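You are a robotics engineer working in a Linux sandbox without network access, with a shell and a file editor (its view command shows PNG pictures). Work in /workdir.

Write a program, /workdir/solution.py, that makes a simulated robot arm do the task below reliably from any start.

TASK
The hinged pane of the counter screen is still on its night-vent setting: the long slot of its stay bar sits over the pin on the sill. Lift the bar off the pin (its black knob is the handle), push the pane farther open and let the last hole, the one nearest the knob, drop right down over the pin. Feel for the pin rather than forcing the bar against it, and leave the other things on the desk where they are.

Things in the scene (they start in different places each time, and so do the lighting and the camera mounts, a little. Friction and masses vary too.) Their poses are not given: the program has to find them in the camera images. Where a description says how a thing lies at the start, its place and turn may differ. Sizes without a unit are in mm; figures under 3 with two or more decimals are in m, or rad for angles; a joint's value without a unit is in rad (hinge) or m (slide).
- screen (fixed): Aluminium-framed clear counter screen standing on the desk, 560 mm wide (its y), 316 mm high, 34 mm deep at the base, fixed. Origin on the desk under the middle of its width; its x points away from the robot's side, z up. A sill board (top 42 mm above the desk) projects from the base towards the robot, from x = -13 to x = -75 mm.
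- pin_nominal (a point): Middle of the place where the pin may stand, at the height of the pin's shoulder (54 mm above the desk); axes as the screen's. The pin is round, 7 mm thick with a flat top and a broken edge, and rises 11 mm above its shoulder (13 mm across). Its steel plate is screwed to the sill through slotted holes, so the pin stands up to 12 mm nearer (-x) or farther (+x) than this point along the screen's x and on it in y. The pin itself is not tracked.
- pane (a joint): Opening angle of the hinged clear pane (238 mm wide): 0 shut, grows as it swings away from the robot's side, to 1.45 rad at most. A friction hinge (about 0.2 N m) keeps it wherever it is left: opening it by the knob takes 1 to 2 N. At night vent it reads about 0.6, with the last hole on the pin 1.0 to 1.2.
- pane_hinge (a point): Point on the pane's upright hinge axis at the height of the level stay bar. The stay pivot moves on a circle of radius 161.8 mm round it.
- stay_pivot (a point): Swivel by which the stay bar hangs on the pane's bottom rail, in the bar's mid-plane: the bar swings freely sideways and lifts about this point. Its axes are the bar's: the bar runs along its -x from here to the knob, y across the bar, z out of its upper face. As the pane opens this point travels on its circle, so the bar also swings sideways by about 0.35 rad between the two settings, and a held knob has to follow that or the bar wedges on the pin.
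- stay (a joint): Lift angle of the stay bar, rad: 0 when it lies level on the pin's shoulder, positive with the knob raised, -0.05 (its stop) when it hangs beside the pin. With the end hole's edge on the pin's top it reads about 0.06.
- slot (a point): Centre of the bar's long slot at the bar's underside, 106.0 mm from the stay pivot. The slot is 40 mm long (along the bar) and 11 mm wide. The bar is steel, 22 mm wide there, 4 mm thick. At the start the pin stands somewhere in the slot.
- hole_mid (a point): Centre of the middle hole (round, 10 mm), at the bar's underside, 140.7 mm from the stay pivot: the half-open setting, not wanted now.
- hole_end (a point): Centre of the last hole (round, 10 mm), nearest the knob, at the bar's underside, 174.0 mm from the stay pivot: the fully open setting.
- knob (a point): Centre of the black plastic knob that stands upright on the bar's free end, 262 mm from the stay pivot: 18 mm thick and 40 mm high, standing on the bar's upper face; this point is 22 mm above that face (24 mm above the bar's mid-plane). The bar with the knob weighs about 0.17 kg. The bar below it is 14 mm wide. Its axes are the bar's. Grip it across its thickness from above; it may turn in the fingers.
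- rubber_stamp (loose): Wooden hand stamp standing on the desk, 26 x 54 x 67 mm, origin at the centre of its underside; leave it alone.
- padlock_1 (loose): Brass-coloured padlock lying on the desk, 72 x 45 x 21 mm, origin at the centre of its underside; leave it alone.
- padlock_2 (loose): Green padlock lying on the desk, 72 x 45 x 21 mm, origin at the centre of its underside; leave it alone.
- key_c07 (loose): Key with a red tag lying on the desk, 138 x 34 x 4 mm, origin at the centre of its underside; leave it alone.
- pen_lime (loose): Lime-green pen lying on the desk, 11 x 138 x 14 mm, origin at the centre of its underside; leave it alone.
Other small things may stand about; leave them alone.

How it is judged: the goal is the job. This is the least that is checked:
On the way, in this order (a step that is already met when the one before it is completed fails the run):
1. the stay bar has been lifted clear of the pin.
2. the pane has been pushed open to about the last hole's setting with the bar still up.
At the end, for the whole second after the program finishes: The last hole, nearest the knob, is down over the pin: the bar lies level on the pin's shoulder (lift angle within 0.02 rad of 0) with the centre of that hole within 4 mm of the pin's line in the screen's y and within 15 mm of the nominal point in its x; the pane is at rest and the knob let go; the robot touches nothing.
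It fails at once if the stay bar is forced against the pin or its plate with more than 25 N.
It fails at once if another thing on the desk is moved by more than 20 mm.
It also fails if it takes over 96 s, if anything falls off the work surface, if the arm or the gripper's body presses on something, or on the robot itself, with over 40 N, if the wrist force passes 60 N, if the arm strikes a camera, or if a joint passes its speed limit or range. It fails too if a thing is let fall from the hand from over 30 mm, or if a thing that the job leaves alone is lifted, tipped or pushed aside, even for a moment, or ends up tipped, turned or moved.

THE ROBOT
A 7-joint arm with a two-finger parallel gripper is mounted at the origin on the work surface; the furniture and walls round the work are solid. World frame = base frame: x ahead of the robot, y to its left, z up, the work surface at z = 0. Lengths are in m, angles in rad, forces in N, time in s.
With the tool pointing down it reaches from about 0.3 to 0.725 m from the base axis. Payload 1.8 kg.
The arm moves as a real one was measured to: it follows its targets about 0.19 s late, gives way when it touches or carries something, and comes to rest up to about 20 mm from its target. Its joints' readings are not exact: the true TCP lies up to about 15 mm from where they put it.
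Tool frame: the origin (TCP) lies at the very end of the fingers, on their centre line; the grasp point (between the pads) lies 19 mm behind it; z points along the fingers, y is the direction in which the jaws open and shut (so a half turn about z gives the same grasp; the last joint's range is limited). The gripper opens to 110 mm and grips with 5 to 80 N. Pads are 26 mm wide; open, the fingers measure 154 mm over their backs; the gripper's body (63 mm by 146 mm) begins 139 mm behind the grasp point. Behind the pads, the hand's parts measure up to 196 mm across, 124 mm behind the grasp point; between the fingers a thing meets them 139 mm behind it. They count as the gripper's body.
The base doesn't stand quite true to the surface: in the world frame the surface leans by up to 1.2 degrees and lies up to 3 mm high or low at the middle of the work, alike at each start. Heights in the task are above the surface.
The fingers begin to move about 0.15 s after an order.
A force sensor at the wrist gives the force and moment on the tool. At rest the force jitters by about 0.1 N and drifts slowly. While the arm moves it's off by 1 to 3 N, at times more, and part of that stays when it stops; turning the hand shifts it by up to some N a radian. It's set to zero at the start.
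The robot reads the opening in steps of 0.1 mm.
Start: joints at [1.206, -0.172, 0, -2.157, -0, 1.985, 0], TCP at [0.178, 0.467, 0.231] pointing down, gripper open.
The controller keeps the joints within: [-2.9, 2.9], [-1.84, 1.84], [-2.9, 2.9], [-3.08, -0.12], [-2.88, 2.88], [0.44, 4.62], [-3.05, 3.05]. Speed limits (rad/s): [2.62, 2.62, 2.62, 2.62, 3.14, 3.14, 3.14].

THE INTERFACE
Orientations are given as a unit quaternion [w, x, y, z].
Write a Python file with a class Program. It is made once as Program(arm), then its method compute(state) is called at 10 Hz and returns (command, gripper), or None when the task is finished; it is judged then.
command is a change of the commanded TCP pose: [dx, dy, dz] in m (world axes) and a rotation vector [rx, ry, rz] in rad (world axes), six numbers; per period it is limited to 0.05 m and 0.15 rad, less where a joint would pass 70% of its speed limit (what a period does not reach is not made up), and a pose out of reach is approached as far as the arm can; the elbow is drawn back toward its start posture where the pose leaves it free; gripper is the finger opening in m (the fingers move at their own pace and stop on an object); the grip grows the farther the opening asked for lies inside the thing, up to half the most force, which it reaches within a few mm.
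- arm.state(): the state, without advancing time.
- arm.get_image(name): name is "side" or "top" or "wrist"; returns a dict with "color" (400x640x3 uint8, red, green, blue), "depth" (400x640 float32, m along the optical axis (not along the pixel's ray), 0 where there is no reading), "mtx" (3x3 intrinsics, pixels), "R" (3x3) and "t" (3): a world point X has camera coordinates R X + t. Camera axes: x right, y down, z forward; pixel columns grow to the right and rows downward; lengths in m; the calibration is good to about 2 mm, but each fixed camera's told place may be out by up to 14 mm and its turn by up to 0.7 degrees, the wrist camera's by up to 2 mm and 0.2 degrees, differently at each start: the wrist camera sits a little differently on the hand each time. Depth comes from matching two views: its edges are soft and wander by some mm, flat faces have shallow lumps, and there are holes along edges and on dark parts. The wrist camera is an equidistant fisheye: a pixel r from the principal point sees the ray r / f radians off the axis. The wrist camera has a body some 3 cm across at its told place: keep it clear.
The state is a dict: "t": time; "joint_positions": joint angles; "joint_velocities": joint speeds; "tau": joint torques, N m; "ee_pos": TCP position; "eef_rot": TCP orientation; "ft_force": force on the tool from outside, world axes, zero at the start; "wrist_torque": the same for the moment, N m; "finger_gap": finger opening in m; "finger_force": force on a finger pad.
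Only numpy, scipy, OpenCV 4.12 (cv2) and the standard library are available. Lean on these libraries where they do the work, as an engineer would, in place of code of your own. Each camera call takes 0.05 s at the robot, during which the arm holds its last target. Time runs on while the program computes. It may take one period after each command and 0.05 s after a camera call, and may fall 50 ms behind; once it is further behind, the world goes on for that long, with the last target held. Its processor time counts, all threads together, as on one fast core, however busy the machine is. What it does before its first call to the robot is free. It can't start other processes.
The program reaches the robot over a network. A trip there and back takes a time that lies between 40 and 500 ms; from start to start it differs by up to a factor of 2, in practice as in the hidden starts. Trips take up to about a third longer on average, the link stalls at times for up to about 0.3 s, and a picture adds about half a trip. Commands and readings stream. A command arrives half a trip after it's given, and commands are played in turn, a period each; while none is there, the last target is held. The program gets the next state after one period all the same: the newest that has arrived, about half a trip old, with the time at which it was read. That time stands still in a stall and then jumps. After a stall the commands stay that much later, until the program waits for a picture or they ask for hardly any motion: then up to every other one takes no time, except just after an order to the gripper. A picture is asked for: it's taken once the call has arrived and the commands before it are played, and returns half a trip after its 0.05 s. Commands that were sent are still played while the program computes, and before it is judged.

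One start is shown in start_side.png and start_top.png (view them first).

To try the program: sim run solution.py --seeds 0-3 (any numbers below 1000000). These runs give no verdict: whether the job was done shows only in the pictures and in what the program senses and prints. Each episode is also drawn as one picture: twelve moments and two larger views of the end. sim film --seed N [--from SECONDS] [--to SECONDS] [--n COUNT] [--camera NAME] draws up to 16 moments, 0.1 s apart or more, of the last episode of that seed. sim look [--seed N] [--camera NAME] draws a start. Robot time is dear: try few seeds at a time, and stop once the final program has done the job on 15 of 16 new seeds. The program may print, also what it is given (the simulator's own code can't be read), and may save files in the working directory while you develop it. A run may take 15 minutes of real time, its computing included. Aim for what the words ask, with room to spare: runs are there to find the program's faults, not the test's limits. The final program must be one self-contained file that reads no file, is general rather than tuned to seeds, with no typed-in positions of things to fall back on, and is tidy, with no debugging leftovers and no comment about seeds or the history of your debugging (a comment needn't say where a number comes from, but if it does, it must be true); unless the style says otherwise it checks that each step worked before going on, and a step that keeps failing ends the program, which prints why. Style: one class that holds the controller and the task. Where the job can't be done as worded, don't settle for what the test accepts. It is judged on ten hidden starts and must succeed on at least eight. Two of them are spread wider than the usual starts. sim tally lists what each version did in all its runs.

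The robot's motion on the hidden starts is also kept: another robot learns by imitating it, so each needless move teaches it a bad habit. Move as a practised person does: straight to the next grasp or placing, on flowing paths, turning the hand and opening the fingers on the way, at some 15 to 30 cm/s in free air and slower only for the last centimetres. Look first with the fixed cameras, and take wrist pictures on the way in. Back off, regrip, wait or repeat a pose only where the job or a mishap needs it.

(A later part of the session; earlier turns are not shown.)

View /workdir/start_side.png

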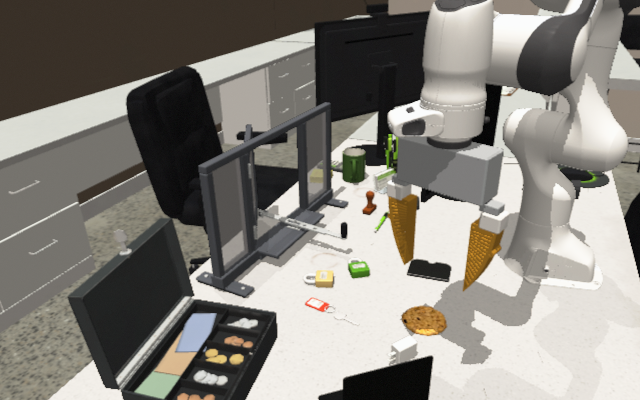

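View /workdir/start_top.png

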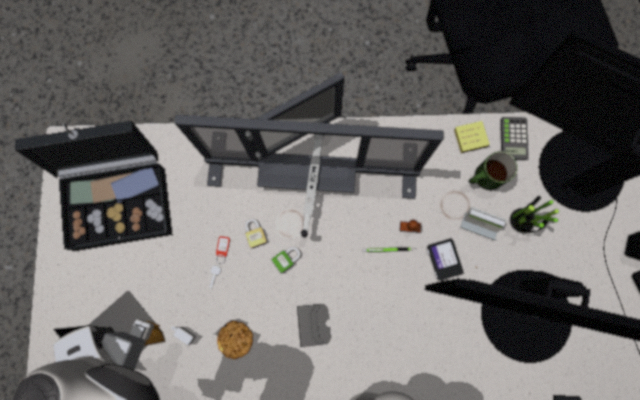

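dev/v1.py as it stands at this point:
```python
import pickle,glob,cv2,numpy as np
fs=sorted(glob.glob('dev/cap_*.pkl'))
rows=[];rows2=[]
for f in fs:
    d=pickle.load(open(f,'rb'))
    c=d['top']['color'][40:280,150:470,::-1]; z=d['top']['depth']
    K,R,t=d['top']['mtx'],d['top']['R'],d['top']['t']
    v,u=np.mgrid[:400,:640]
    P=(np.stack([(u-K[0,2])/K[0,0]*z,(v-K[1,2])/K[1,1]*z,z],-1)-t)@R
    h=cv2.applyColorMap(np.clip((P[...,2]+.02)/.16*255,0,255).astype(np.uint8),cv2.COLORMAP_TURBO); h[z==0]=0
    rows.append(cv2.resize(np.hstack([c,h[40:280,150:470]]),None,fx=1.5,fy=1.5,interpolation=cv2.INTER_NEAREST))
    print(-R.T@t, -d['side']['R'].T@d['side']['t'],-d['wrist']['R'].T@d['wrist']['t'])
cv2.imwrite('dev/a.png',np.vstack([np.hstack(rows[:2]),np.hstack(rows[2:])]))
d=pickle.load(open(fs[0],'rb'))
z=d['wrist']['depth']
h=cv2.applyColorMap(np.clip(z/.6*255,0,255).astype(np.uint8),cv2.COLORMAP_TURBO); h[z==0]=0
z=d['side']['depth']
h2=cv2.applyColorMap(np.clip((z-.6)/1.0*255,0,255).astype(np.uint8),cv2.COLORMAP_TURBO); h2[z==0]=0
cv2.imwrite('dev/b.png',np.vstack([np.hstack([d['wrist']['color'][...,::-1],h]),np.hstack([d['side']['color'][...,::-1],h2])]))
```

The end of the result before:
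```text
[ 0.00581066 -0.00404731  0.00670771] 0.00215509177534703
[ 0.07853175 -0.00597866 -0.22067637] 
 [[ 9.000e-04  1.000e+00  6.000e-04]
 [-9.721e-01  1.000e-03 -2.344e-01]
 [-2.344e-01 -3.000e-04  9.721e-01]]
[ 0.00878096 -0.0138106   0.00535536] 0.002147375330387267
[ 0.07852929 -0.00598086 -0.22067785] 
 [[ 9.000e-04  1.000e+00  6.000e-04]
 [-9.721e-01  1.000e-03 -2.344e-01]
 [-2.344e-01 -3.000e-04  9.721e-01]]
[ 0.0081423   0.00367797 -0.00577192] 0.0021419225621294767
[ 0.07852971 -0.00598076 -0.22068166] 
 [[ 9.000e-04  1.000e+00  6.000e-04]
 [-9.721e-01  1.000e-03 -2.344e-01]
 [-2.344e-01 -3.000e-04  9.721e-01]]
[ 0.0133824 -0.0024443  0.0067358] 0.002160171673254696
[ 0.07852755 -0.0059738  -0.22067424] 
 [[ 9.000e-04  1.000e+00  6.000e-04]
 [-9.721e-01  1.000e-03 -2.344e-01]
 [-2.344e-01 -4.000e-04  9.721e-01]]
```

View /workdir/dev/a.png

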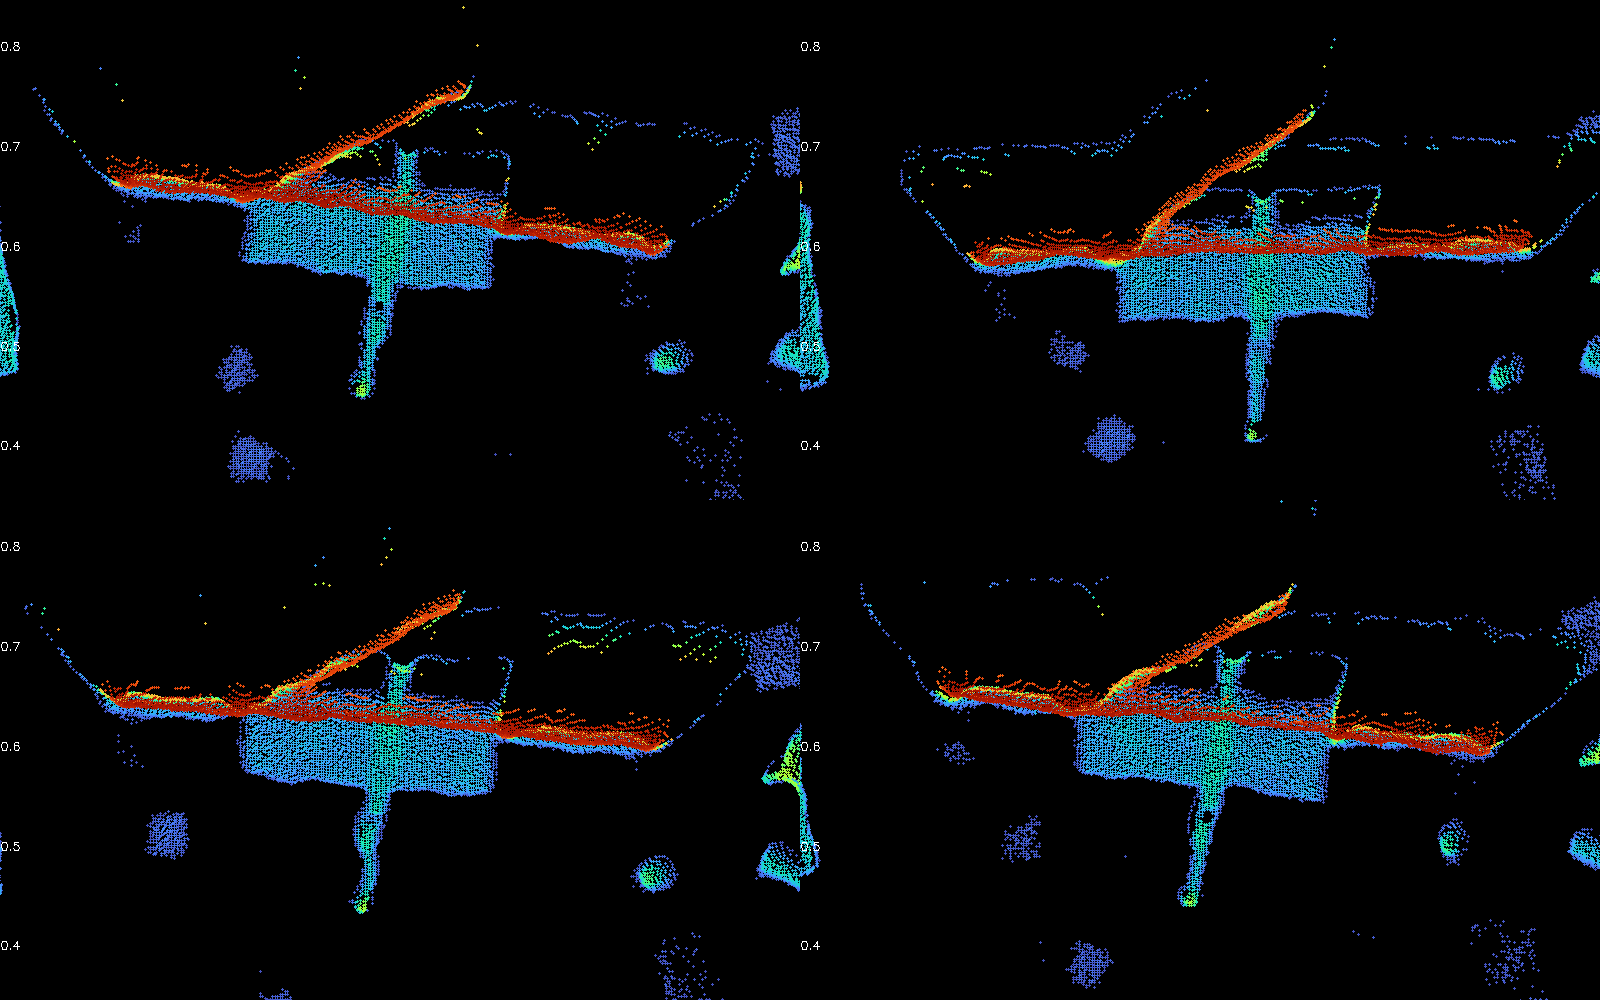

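```bash
cd /workdir; cat > dev/top.py <<'E'
import numpy as np, cv2
from scipy import ndimage
def cloud(img):
    K,z=img['mtx'],img['depth']
    v,u=np.indices(z.shape)
    cam=np.stack([(u-K[0,2])/K[0,0]*z,(v-K[1,2])/K[1,1]*z,z],-1)
    return (cam-img['t'])@img['R']
def survey(img):
    P=cloud(img); ok=img['depth']>0
    near=ok&(P[...,0]>.2)&(P[...,0]<.85)&(abs(P[...,1])<.6)
    Q=P[near]; A=np.c_[Q[:,:2],np.ones(len(Q))]; c=np.zeros(3)
    for tol in(.04,.02,.01,.005):
        m=abs(Q[:,2]-A@c)<tol
        c=np.linalg.lstsq(A[m],Q[m,2],rcond=None)[0]
    H=P[...,2]-P[...,:2]@c[:2]-c[2]
    rail=P[near&(abs(H-.314)<.01)][:,:2]
    best=(0,)
    for a in np.arange(-.7,.7,.01):
        s=rail@[np.cos(a),np.sin(a)]
        n,e=np.histogram(s,np.arange(.3,.9,.005)); n=np.convolve(n,np.ones(4),'same')
        if n.max()>best[0]: best=(n.max(),a,e[n.argmax()])
    _,a,s=best
    ex=np.array([np.cos(a),np.sin(a)])
    for _ in range(3):
        q=rail[abs(rail@ex-s)<.016]
        vx,vy,x0,y0=cv2.fitLine(q.astype(np.float32),cv2.DIST_HUBER,0,.001,.001).ravel()
        ex=np.array([vy,-vx])*np.sign(vy); s=ex@[x0,y0]
    ey=np.array([-ex[1],ex[0]])
    lo,hi=np.percentile(q@ey,[.5,99.5])
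    o=ex*s+ey*(lo+hi)/2
    X=(P[...,:2]-o)@ex; Y=(P[...,:2]-o)@ey
    m=ok&(H>.03)&(H<.11)&(X<-.085)&(X>-.26)&(abs(Y)<.1)
    lab,n=ndimage.label(cv2.dilate(m.astype(np.uint8),np.ones((3,3))))
    ext=[np.ptp(X[m&(lab==i+1)]) for i in range(n)]
    bar=m&(lab==1+np.argmax(ext))
    tip=np.percentile(X[bar],1)
    end=bar&(X<tip+.016)
    knob=np.median(P[end],0)
    print('len',hi-lo,'yaw',np.arctan2(ex[1],ex[0]),'o',o,'knob',knob,'rel',(knob[:2]-o)@ex,(knob[:2]-o)@ey,ext)
    return o,ex,knob[:2]
if __name__=='__main__':
    import pickle,glob
    for f in sorted(glob.glob('dev/cap_*.pkl')): survey(pickle.load(open(f,'rb'))['top'])
E
python3 dev/top.py
cat dev/top.py | sed '/^if __name__/,$d' > dev/p1.py; cat >> dev/p1.py <<'E'
import pickle,os
from scipy.spatial.transform import Rotation as Ro, Slerp
def hand(yaw,tilt): return Ro.from_euler('ZY',[yaw,-tilt])*Ro.from_euler('x',np.pi)
class Program:
    def __init__(s,arm):
        s.arm=arm; s.g=s.run(); s.log=[]; s.pics=[]; s.grip=.11
    def compute(s,st):
        s.st=st
        r=next(s.g,None)
        if r is None:
            pickle.dump((s.log,s.pics),open('/workdir/dev/p1_%d.pkl'%os.getpid(),'wb')); return None
        p,R=r
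        c=np.r_[p-s.p,(R*s.R.inv()).as_rotvec()]; s.p,s.R=p,R
        s.log.append((st,p,R.as_quat()))
        return c,s.grip
    def move(s,p,R,T):
        p0=s.p; sl=Slerp([0,1],Ro.concatenate([s.R,R])); n=int(T*10)
        for i in range(1,n+1):
            u=i/n; u=u*u*(3-2*u)
            yield p0+(p-p0)*u,sl(u)
    def hold(s,n):
        for i in range(n): yield s.p,s.R
    def pic(s):
        s.pics.append((s.arm.get_image('wrist'),s.arm.state()))
    def run(s):
        s.p=s.st['ee_pos'].copy(); s.R=Ro.from_quat(s.st['eef_rot'],scalar_first=True)
        o,ex,k=survey(s.arm.get_image('top'))
        yaw=np.arctan2(ex[1],ex[0]); s.grip=.05
        yield from s.move(np.r_[k,.15],hand(yaw,.15),2.4)
        s.pic()
        yield from s.hold(10)
        s.pic()
        yield from s.move(np.r_[k,.125],hand(yaw,.15),.6)
        yield from s.hold(8)
        s.pic()
        yield from s.move(np.r_[k+ex*.06,.125],hand(yaw,.15),1.2)
        yield from s.hold(8)
        s.pic()
        for d in ([0,.001,0],[0,0,.001],[-.001,0,0],[0,-.001,0]):
            for i in range(10): yield s.p+d,s.R
            yield from s.hold(7)
        s.pic()
E
sim run dev/p1.py --seeds 0
```

```text
len 0.5385798634996681 yaw -0.12602635 o [0.6388678  0.11001798] knob [0.4602581  0.13750776 0.07402737] rel -0.1806484549393758 0.004821780370045201 [np.float64(0.10180541838481828)]
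len 0.8683802944374615 yaw 0.016551688 o [ 0.60318802 -0.11535641] knob [ 0.47029989 -0.19767175  0.06274606] rel -0.13423233284237315 -0.08010464475916501 [np.float64(0.02656097209212202)]
len 0.9080637173521685 yaw -0.07631775 o [ 0.61571863 -0.07245549] knob [ 0.46908887 -0.14763499  0.05312174] rel -0.14047098946230843 -0.0861402622137743 [np.float64(0.028125120424093486)]
len 0.8861341113206773 yaw -0.106749855 o [ 0.61129346 -0.09267102] knob [ 0.50134071 -0.14626861  0.06551989] rel -0.10361618418181737 -0.06500765409956019 [np.float64(0.02454642649721149)]
seed 0: ran (17.93 s)
  peaks (forces smoothed over 0.04 s; joint_speed as a share of its limit): {'wrist_N': 0.76, 'joint_speed': 0.17}
  printed:
    len 0.5385798634996681 yaw -0.12602635 o [0.6388678  0.11001798] knob [0.4602581  0.13750776 0.07402737] rel -0.1806484549393758 0.004821780370045201 [np.float64(0.10180541838481828)]
seed 0 drawn, picture: /workdir/pics/film_5_0.png
1 run
```

```bash
cd /workdir; cat > dev/v3.py <<'E'
import pickle,glob,cv2,numpy as np,sys
from scipy.spatial.transform import Rotation as Ro
np.set_printoptions(precision=1,suppress=True,linewidth=200)
log,pics=pickle.load(open(glob.glob('dev/p1_*.pkl')[0],'rb'))
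for st,p,q in log:
    e=(Ro.from_quat(st['eef_rot'],scalar_first=True)*Ro.from_quat(q).inv()).as_rotvec()
    print('%.2f'%st['t'],p*1e3,st['ee_pos']*1e3,(st['ee_pos']-p)*1e3,e*1e3,st['ft_force'])
ims=[p['color'][...,::-1] for p,s in pics]
cv2.imwrite('dev/a.png',np.vstack([np.hstack(ims[:2]),np.hstack(ims[2:4])]))
c=ims[2][:260,220:420]; z=pics[2][0]['depth'][:260,220:420]
h=cv2.applyColorMap(np.clip((z-.15)/.25*255,0,255).astype(np.uint8),cv2.COLORMAP_TURBO); h[z==0]=0
cv2.imwrite('dev/b.png',cv2.resize(np.hstack([c,h]),None,fx=4,fy=4,interpolation=cv2.INTER_CUBIC))
E
python3 dev/v3.py
```

View /workdir/dev/a.png

View /workdir/dev/b.png

View /workdir/pics/film_5_0.png

```text
0.00 [179.2 463.8 229.2] [177.8 465.4 229.6] [-1.4  1.7  0.4] [-0.4  0.7  6.7] [0. 0. 0.]
0.45 [183.3 459.  228. ] [177.8 465.4 229.6] [-5.5  6.5  1.6] [-1.6  2.8 26.2] [ 0.1 -0.1  0.1]
0.55 [189.9 451.3 226.1] [177.8 465.4 229.6] [-12.1  14.1   3.4] [-3.6  6.1 57.1] [-0.1 -0.2 -0.1]
0.65 [198.7 441.1 223.7] [177.8 465.4 229.5] [-20.9  24.3   5.9] [-6.3 10.5 98.5] [-0. -0.  0.]
0.75 [209.4 428.7 220.6] [177.8 465.4 229.5] [-31.7  36.8   8.9] [ -9.5  15.9 149. ] [0.1 0.  0.2]
0.85 [221.9 414.2 217.1] [177.8 465.3 229.4] [-44.1  51.1  12.3] [-13.5  22.3 207.4] [-0.2 -0.   0.3]
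0.95 [235.8 398.  213.2] [178.9 463.9 228.4] [-56.9  65.9  15.2] [-19.2  30.8 267.8] [-0.6 -0.1  0.1]
1.05 [251.  380.4 208.9] [182.2 459.8 226.1] [-68.8  79.4  17.2] [-27.1  42.  321. ] [-0.4  0.7 -0.1]
1.15 [267.2 361.7 204.4] [187.9 452.8 223.4] [-79.3  91.1  19. ] [-34.5  54.6 367.3] [ 0.2  0.6 -0.3]
1.25 [284.  342.1 199.6] [196.8 443.5 220.6] [-87.2 101.4  20.9] [-38.1  64.  405.7] [ 0.   0.5 -0.1]
1.35 [301.4 321.9 194.7] [208.6 431.4 217.7] [-92.8 109.5  22.9] [-40.5  69.6 437. ] [ 0.5  0.7 -1.1]
1.45 [319.  301.5 189.8] [222.2 416.7 214.5] [-96.8 115.3  24.7] [-41.9  73.2 461.3] [ 1.3 -0.8 -0.1]
1.55 [336.6 281.  184.8] [237.  400.1 211. ] [-99.6 119.1  26.1] [-42.5  75.6 478.8] [1.7 0.2 0.1]
1.65 [354.  260.9 179.9] [252.6 382.  207. ] [-101.4  121.2   27.1] [-42.5  77.  489.4] [2.8 0.1 0.6]
1.75 [370.9 241.3 175.2] [269.  362.7 202.6] [-101.9  121.4   27.4] [-41.8  77.6 493.3] [ 3.  -0.3 -0.4]
1.85 [387.  222.5 170.6] [285.8 342.6 197.9] [-101.2  120.    27.3] [-40.5  77.2 490.4] [ 4.1 -1.7 -0.3]
1.95 [402.2 204.9 166.4] [303.  321.9 193. ] [-99.2 117.   26.6] [-38.6  76.  480.5] [ 5.2 -1.9 -0.3]
2.05 [416.1 188.7 162.4] [320.1 301.1 188. ] [-96.  112.4  25.6] [-36.1  73.8 463.9] [ 5.7 -2.5  0.3]
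2.15 [428.6 174.3 158.9] [337.2 280.4 183. ] [-91.4 106.2  24.1] [-33.1  70.7 440.4] [ 4.5 -2.5 -0.1]
2.25 [439.3 161.8 155.9] [353.8 260.2 178.1] [-85.5  98.4  22.3] [-29.8  66.7 410. ] [ 5.8 -3.8  1.1]
2.35 [448.1 151.6 153.4] [369.6 240.5 173.9] [-78.5  88.9  20.4] [-25.3  61.3 372.8] [ 6.  -4.3 -0. ]
2.45 [454.7 144.  151.6] [384.  221.6 170.7] [-70.7  77.6  19.1] [-19.5  54.1 328.9] [ 6.  -4.3  0.2]
2.55 [458.8 139.2 150.4] [397.5 204.  168. ] [-61.3  64.8  17.6] [-13.5  46.1 277.9] [ 6.2 -5.6  0.7]
2.65 [460.3 137.5 150. ] [410.1 188.1 165.1] [-50.1  50.6  15.1] [ -7.9  38.1 220. ] [ 6.8 -6.2  1. ]
2.75 [460.3 137.5 150. ] [421.3 174.2 161.5] [-38.9  36.7  11.5] [ -3.   31.  162.3] [ 7.1 -6.   0.3]
3.36 [460.3 137.5 150. ] [449.7 137.5 148.3] [-10.5  -0.1  -1.7] [ 4.8 17.6 11.2] [ 6.5 -7.5  1. ]
3.46 [460.3 137.5 150. ] [449.9 137.5 148.5] [-10.3   0.   -1.5] [ 5.1 17.2  9.9] [ 6.4 -7.4  1.2]
3.56 [460.3 137.5 150. ] [450.  137.5 148.5] [-10.2   0.   -1.5] [ 5.2 17.   9.3] [ 6.3 -7.4  1.1]
3.66 [460.3 137.5 150. ] [450.  137.5 148.5] [-10.2   0.   -1.5] [ 5.2 17.   9.1] [ 6.4 -7.5  1. ]
3.76 [460.3 137.5 150. ] [450.  137.6 148.6] [-10.3   0.1  -1.4] [ 5.1 16.9  9.4] [ 6.4 -7.4  1. ]
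3.86 [460.3 137.5 150. ] [450.  137.7 148.7] [-10.2   0.2  -1.3] [ 4.1 16.3 10. ] [ 6.4 -7.5  1.1]
3.96 [460.3 137.5 150. ] [450.2 137.5 148.9] [-10.1   0.   -1.1] [ 2.5 15.4 10.2] [ 6.4 -7.4  1.1]
4.06 [460.3 137.5 150. ] [450.4 137.1 149.1] [-9.9 -0.4 -0.9] [ 0.7 14.3 10. ] [ 6.4 -7.3  1.2]
4.16 [460.3 137.5 150. ] [450.6 136.6 149.4] [-9.6 -0.9 -0.6] [-1.1 13.3  9.6] [ 6.5 -7.7  1.1]
4.26 [460.3 137.5 148.1] [450.9 136.1 149.5] [-9.4 -1.4  1.4] [-2.8 12.4  9.2] [ 6.8 -7.5  1. ]
4.87 [460.3 137.5 143.5] [451.7 134.1 149.8] [-8.5 -3.5  6.2] [-11.1   9.1   7.9] [ 6.5 -7.5  1. ]
4.97 [460.3 137.5 137.5] [451.7 134.  149.7] [-8.5 -3.5 12.2] [-11.2   9.1   7.8] [ 6.6 -7.4  1. ]
5.07 [460.3 137.5 131.5] [451.7 134.  149.7] [-8.5 -3.5 18.3] [-11.3   9.    7.9] [ 6.4 -7.5  0.9]
5.17 [460.3 137.5 126.9] [451.7 134.  149.7] [-8.5 -3.5 22.9] [-11.3   9.    7.9] [ 6.3 -7.7  0.9]
5.27 [460.3 137.5 125. ] [452.  134.  149.5] [-8.2 -3.5 24.5] [-11.6   8.4   7.9] [ 6.6 -7.7  1.2]
5.37 [460.3 137.5 125. ] [452.9 134.1 148.5] [-7.3 -3.4 23.5] [-12.1   7.2   7.7] [ 6.5 -7.4  1.4]
5.47 [460.3 137.5 125. ] [454.3 134.4 145.6] [-6.  -3.1 20.6] [-12.5   6.1   7.3] [ 6.4 -7.5  1.6]
5.57 [460.3 137.5 125. ] [455.2 134.7 140.5] [-5.  -2.8 15.5] [-13.    6.1   7.1] [ 6.4 -7.8  1.5]
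5.67 [460.3 137.5 125. ] [455.4 134.7 134.3] [-4.8 -2.8  9.3] [-13.9   7.5   7. ] [ 7.1 -7.5  1.3]
5.77 [460.3 137.5 125. ] [455.2 134.5 129. ] [-5. -3.  4.] [-15.1   9.7   6.7] [ 6.9 -7.6  0.7]
5.87 [460.3 137.5 125. ] [455.1 134.4 126. ] [-5.1 -3.1  1. ] [-16.   11.4   6.1] [ 6.8 -7.5  0.7]
5.97 [460.3 137.5 125. ] [455.3 134.5 125.3] [-5.  -3.   0.3] [-16.1  11.6   5.2] [ 6.8 -7.6  1. ]
6.07 [460.3 137.5 125. ] [455.5 134.5 125.4] [-4.8 -3.   0.4] [-16.   11.    4.4] [ 6.7 -7.4  1.2]
6.17 [461.4 137.4 125. ] [455.5 134.6 125.5] [-5.9 -2.7  0.5] [-15.9  10.7   3.6] [ 6.5 -7.4  1. ]
6.77 [464.7 136.9 125. ] [455.6 134.6 125.8] [-9.1 -2.3  0.8] [-16.   10.1  -0.1] [ 6.7 -7.5  1. ]
6.87 [469.6 136.3 125. ] [455.6 134.6 125.8] [-14.   -1.7   0.8] [-16.   10.1  -0.2] [ 6.6 -7.4  0.9]
6.97 [475.7 135.6 125. ] [455.6 134.6 125.8] [-20.1  -1.    0.8] [-16.   10.1  -0.2] [ 6.5 -7.5  0.9]
7.07 [482.6 134.7 125. ] [455.6 134.6 125.8] [-27.1  -0.1   0.8] [-16.   10.1  -0.2] [ 6.7 -7.4  1. ]
7.17 [490.  133.7 125. ] [455.7 134.6 125.8] [-34.3   0.9   0.8] [-15.7   9.8  -0.8] [ 6.7 -7.2  1.2]
7.27 [497.4 132.8 125. ] [456.3 134.3 126. ] [-41.1   1.5   1. ] [-14.8   8.6  -2.4] [ 6.4 -7.1  0.9]
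7.37 [504.4 131.9 125. ] [457.5 133.6 125.9] [-46.8   1.7   0.9] [-13.7   6.8  -4.9] [ 6.4 -7.4  0.9]
7.47 [510.5 131.1 125. ] [460.3 132.6 126. ] [-50.2   1.4   1. ] [-12.8   5.5  -6.3] [ 6.2 -7.6  0.8]
7.57 [515.4 130.5 125. ] [465.1 131.5 126.4] [-50.2   1.    1.4] [-12.2   4.4  -6.9] [ 6.5 -7.4  0.9]
7.67 [518.6 130.1 125. ] [471.6 130.5 126.8] [-47.    0.4   1.8] [-12.    3.5  -7.3] [ 6.2 -7.4  0.6]
7.77 [519.8 130.  125. ] [478.9 129.6 127. ] [-40.9  -0.3   2. ] [-12.    2.8  -7.5] [ 6.5 -7.4  1.1]
7.87 [519.8 130.  125. ] [486.4 128.8 126.9] [-33.4  -1.1   1.9] [-12.1   2.4  -7.6] [ 6.9 -7.6  1.5]
7.97 [519.8 130.  125. ] [493.6 128.1 126.6] [-26.2  -1.9   1.6] [-12.3   2.2  -7.7] [ 6.6 -7.7  1.2]
8.07 [519.8 130.  125. ] [500.1 127.4 126.1] [-19.6  -2.5   1.1] [-12.5   2.1  -7.7] [ 6.6 -7.2  1.2]
8.17 [519.8 130.  125. ] [505.5 126.9 125.6] [-14.3  -3.1   0.6] [-12.8   2.   -7.9] [ 6.5 -7.6  1.2]
8.27 [519.8 130.  125. ] [509.3 126.4 125.1] [-10.4  -3.6   0.1] [-13.1   2.1  -8. ] [ 6.9 -7.6  1.2]
8.37 [519.8 130.  125. ] [511.4 126.2 124.7] [-8.4 -3.8 -0.3] [-13.4   2.5  -8.1] [ 6.7 -8.1  1.1]
8.47 [519.8 130.  125. ] [512.1 126.3 124.5] [-7.7 -3.7 -0.5] [-13.6   2.6  -8. ] [ 6.4 -7.7  1.3]
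8.57 [519.8 130.  125. ] [512.2 126.5 124.5] [-7.6 -3.4 -0.5] [-13.6   2.6  -7.8] [ 6.6 -7.6  1.2]
8.67 [519.8 131.  125. ] [512.1 126.8 124.5] [-7.6 -4.2 -0.5] [-13.5   2.5  -7.5] [ 6.4 -7.8  1.1]
9.28 [519.8 132.  125. ] [512.2 126.7 124.6] [-7.6 -5.3 -0.4] [-13.7   2.4  -7.8] [ 6.5 -7.6  1.4]
9.38 [519.8 133.  125. ] [512.2 126.7 124.6] [-7.6 -6.3 -0.4] [-13.8   2.4  -7.7] [ 6.6 -7.7  1.3]
9.47 [519.8 134.  125. ] [512.2 126.7 124.6] [-7.6 -7.3 -0.4] [-13.8   2.4  -7.7] [ 6.6 -7.7  1.3]
9.57 [519.8 135.  125. ] [512.1 126.7 124.6] [-7.6 -8.3 -0.4] [-13.8   2.4  -7.6] [ 6.5 -7.8  1.1]
9.68 [519.8 136.  125. ] [512.1 127.  124.6] [-7.7 -9.  -0.4] [-13.7   2.3  -7.3] [ 6.4 -8.1  1.3]
9.78 [519.8 137.  125. ] [512.1 127.7 124.7] [-7.7 -9.3 -0.3] [-13.6   2.1  -6.1] [ 6.5 -7.9  1.3]
9.88 [519.8 138.  125. ] [512.  128.7 124.9] [-7.8 -9.2 -0.1] [-13.4   1.8  -4.6] [ 6.5 -7.7  1.2]
9.97 [519.8 139.  125. ] [512.  129.8 125. ] [-7.8 -9.2  0. ] [-13.3   1.4  -2.9] [ 6.2 -7.8  1.3]
10.07 [519.8 140.  125. ] [512.  130.8 125.1] [-7.8 -9.2  0.1] [-13.2   1.2  -1.4] [ 6.4 -7.6  1.3]
10.18 [519.8 140.  125. ] [512.  131.8 125.1] [-7.8 -8.2  0.1] [-13.2   1.1   0.1] [ 6.7 -7.5  1.3]
10.28 [519.8 140.  125. ] [512.1 132.7 125.1] [-7.7 -7.3  0.1] [-13.2   1.    1.5] [ 6.6 -7.9  1.3]
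10.38 [519.8 140.  125. ] [512.1 133.6 125.1] [-7.6 -6.3  0.1] [-13.2   1.    3. ] [ 6.7 -7.7  1.3]
10.47 [519.8 140.  125. ] [512.2 134.6 125.1] [-7.6 -5.4  0.1] [-13.1   0.9   4.4] [ 6.8 -7.6  1.2]
10.57 [519.8 140.  125. ] [512.3 135.5 125.1] [-7.5 -4.4  0.1] [-13.1   0.8   5.9] [ 6.5 -7.6  1.3]
10.68 [519.8 140.  125. ] [512.3 136.2 125. ] [-7.4 -3.7  0. ] [-13.1   0.8   7. ] [ 6.7 -7.5  1.4]
10.78 [519.8 140.  125. ] [512.4 136.5 125. ] [-7.4 -3.5  0. ] [-13.1   0.8   7.3] [ 6.7 -7.4  1.3]
10.88 [519.8 140.  126. ] [512.5 136.4 125. ] [-7.3 -3.5 -1. ] [-13.2   0.8   7.1] [ 6.7 -7.5  1.3]
10.97 [519.8 140.  127. ] [512.5 136.3 125. ] [-7.3 -3.7 -2. ] [-13.3   0.8   6.8] [ 6.7 -7.7  1.2]
11.07 [519.8 140.  128. ] [512.5 136.2 125. ] [-7.3 -3.8 -3. ] [-13.3   0.8   6.7] [ 6.5 -7.5  1.1]
11.18 [519.8 140.  129. ] [512.5 136.2 125. ] [-7.2 -3.8 -4. ] [-13.3   0.8   6.6] [ 6.5 -7.6  1.1]
11.28 [519.8 140.  130. ] [512.5 136.2 125. ] [-7.2 -3.8 -5. ] [-13.3   0.8   6.6] [ 6.4 -7.5  1.1]
11.38 [519.8 140.  131. ] [512.7 136.3 125.2] [-7.1 -3.7 -5.8] [-13.2   0.4   6.5] [ 6.5 -7.7  1. ]
11.47 [519.8 140.  132. ] [513.2 136.5 125.6] [-6.6 -3.5 -6.4] [-12.8  -0.4   6.4] [ 6.6 -7.5  0.7]
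11.57 [519.8 140.  133. ] [513.8 136.7 126.2] [-6.  -3.3 -6.8] [-12.3  -1.7   6.3] [ 6.6 -7.5  1.2]
11.68 [519.8 140.  134. ] [514.5 136.9 126.9] [-5.2 -3.  -7.1] [-11.8  -3.    6.1] [ 6.5 -7.8  1.3]
11.78 [519.8 140.  135. ] [515.2 137.2 127.6] [-4.6 -2.8 -7.4] [-11.3  -4.3   5.9] [ 6.8 -7.6  1.3]
11.88 [519.8 140.  135. ] [515.8 137.4 128.2] [-3.9 -2.5 -6.8] [-10.8  -5.5   5.8] [ 6.6 -7.7  0.9]
11.97 [519.8 140.  135. ] [516.5 137.7 128.8] [-3.3 -2.3 -6.2] [-10.3  -6.7   5.6] [ 6.9 -7.8  1. ]
12.07 [519.8 140.  135. ] [517.1 137.9 129.4] [-2.7 -2.1 -5.6] [-9.8 -7.9  5.5] [ 6.8 -7.4  1. ]
12.18 [519.8 140.  135. ] [517.8 138.1 130. ] [-2.  -1.8 -5. ] [-9.3 -9.1  5.3] [ 6.8 -7.6  0.9]
12.28 [519.8 140.  135. ] [518.4 138.4 130.7] [-1.4 -1.6 -4.3] [ -8.8 -10.3   5.2] [ 6.5 -7.4  1. ]
12.38 [519.8 140.  135. ] [518.9 138.5 131.2] [-0.9 -1.4 -3.8] [ -8.4 -11.3   5.1] [ 6.5 -7.2  1.1]
12.47 [519.8 140.  135. ] [519.1 138.6 131.4] [-0.7 -1.4 -3.6] [ -8.3 -11.7   5. ] [ 6.4 -7.3  1.4]
12.57 [518.8 140.  135. ] [519.1 138.6 131.4] [ 0.4 -1.4 -3.6] [ -8.3 -11.7   4.9] [ 6.6 -7.4  1.3]
12.68 [517.8 140.  135. ] [519.1 138.6 131.4] [ 1.3 -1.4 -3.6] [ -8.3 -11.7   4.9] [ 6.6 -7.4  1.2]
12.78 [516.8 140.  135. ] [519.1 138.6 131.4] [ 2.3 -1.4 -3.6] [ -8.3 -11.7   4.9] [ 6.5 -7.4  1.2]
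12.88 [515.8 140.  135. ] [519.1 138.6 131.4] [ 3.3 -1.3 -3.6] [ -8.3 -11.7   4.9] [ 6.5 -7.2  1.2]
12.97 [514.8 140.  135. ] [519.1 138.6 131.4] [ 4.4 -1.4 -3.6] [ -8.3 -11.7   4.8] [ 6.6 -7.3  1.2]
13.07 [513.8 140.  135. ] [519.1 138.7 131.4] [ 5.3 -1.3 -3.6] [ -8.3 -11.7   4.9] [ 6.7 -7.4  1.1]
13.18 [512.8 140.  135. ] [519.1 138.9 131.4] [ 6.3 -1.1 -3.6] [ -8.3 -11.7   5.2] [ 6.6 -7.4  1.2]
13.28 [511.8 140.  135. ] [519.  139.1 131.4] [ 7.2 -0.8 -3.6] [ -8.3 -11.7   5.7] [ 6.5 -7.5  1. ]
13.38 [510.8 140.  135. ] [518.9 139.5 131.4] [ 8.1 -0.5 -3.6] [ -8.3 -11.7   6.2] [ 6.6 -7.4  1.2]
13.47 [509.8 140.  135. ] [518.8 139.8 131.4] [ 9.  -0.2 -3.6] [ -8.3 -11.7   6.7] [ 6.2 -7.5  1.2]
13.57 [509.8 140.  135. ] [518.7 140.  131.4] [ 9.   0.1 -3.6] [ -8.3 -11.7   7.2] [ 6.4 -7.5  1.1]
13.68 [509.8 140.  135. ] [518.7 140.3 131.4] [ 8.9  0.3 -3.6] [ -8.3 -11.7   7.7] [ 6.4 -7.4  1.2]
13.78 [509.8 140.  135. ] [518.6 140.6 131.3] [ 8.8  0.6 -3.7] [ -8.3 -11.7   8.1] [ 6.5 -7.5  1.3]
13.88 [509.8 140.  135. ] [518.3 140.8 131.1] [ 8.5  0.8 -3.9] [ -8.4 -11.2   8.6] [ 6.4 -7.3  1.3]
13.97 [509.8 140.  135. ] [517.6 140.9 130.8] [ 7.8  0.9 -4.2] [ -8.6 -10.5   9.1] [ 6.1 -7.4  1.7]
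14.07 [509.8 140.  135. ] [516.9 140.9 130.6] [ 7.1  0.9 -4.4] [ -8.7 -10.    9.4] [ 6.5 -7.3  1.3]
14.18 [509.8 140.  135. ] [516.6 140.9 130.6] [ 6.8  0.9 -4.4] [-8.7 -9.9  9.6] [ 6.3 -7.2  1.3]
14.28 [509.8 139.  135. ] [516.4 140.8 130.8] [ 6.7  1.9 -4.2] [ -8.6 -10.1   9.5] [ 6.5 -7.4  1.3]
14.38 [509.8 138.  135. ] [516.4 140.8 130.9] [ 6.6  2.8 -4.1] [ -8.6 -10.3   9.4] [ 6.4 -7.4  1.4]
14.47 [509.8 137.  135. ] [516.4 140.7 130.9] [ 6.6  3.8 -4.1] [ -8.6 -10.3   9.4] [ 6.5 -7.4  1.3]
14.57 [509.8 136.  135. ] [516.4 140.7 130.9] [ 6.6  4.8 -4.1] [ -8.6 -10.3   9.3] [ 6.5 -7.4  1.4]
14.68 [509.8 135.  135. ] [516.4 140.7 130.9] [ 6.6  5.8 -4.1] [ -8.6 -10.3   9.3] [ 6.5 -7.4  1.2]
14.78 [509.8 134.  135. ] [516.4 140.5 130.8] [ 6.6  6.6 -4.2] [ -8.6 -10.2   8.9] [ 6.6 -7.4  1.3]
14.88 [509.8 133.  135. ] [516.4 139.9 130.8] [ 6.6  6.9 -4.2] [ -8.7 -10.    7.8] [ 6.6 -7.6  1.1]
14.97 [509.8 132.  135. ] [516.4 139.  130.7] [ 6.6  7.  -4.3] [-8.7 -9.9  6.2] [ 6.5 -7.3  1.2]
15.07 [509.8 131.  135. ] [516.3 138.  130.7] [ 6.5  7.1 -4.3] [-8.7 -9.8  4.5] [ 6.5 -7.5  1.4]
15.18 [509.8 130.  135. ] [516.2 137.1 130.8] [ 6.4  7.1 -4.2] [-8.7 -9.7  2.9] [ 6.4 -7.5  1.5]
15.28 [509.8 130.  135. ] [516.1 136.2 130.8] [ 6.3  6.2 -4.2] [-8.7 -9.6  1.3] [ 6.6 -7.7  1.2]
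15.38 [509.8 130.  135. ] [516.  135.3 130.8] [ 6.2  5.3 -4.2] [-8.7 -9.5 -0.3] [ 6.7 -7.8  1.3]
15.47 [509.8 130.  135. ] [515.9 134.4 130.8] [ 6.2  4.4 -4.2] [-8.8 -9.5 -1.8] [ 6.5 -7.7  1.1]
15.57 [509.8 130.  135. ] [515.8 133.5 130.8] [ 6.   3.5 -4.2] [-8.8 -9.4 -3.4] [ 6.5 -7.9  1.4]
15.68 [509.8 130.  135. ] [515.7 132.6 130.8] [ 6.   2.6 -4.2] [-8.8 -9.3 -5. ] [ 7.1 -7.7  1.2]
15.78 [509.8 130.  135. ] [515.7 131.9 130.8] [ 5.9  1.9 -4.2] [-8.8 -9.2 -6.1] [ 6.8 -7.5  1. ]
15.88 [509.8 130.  135. ] [515.6 131.6 130.9] [ 5.9  1.6 -4.1] [-8.8 -9.3 -6.6] [ 6.7 -7.6  1.3]
```

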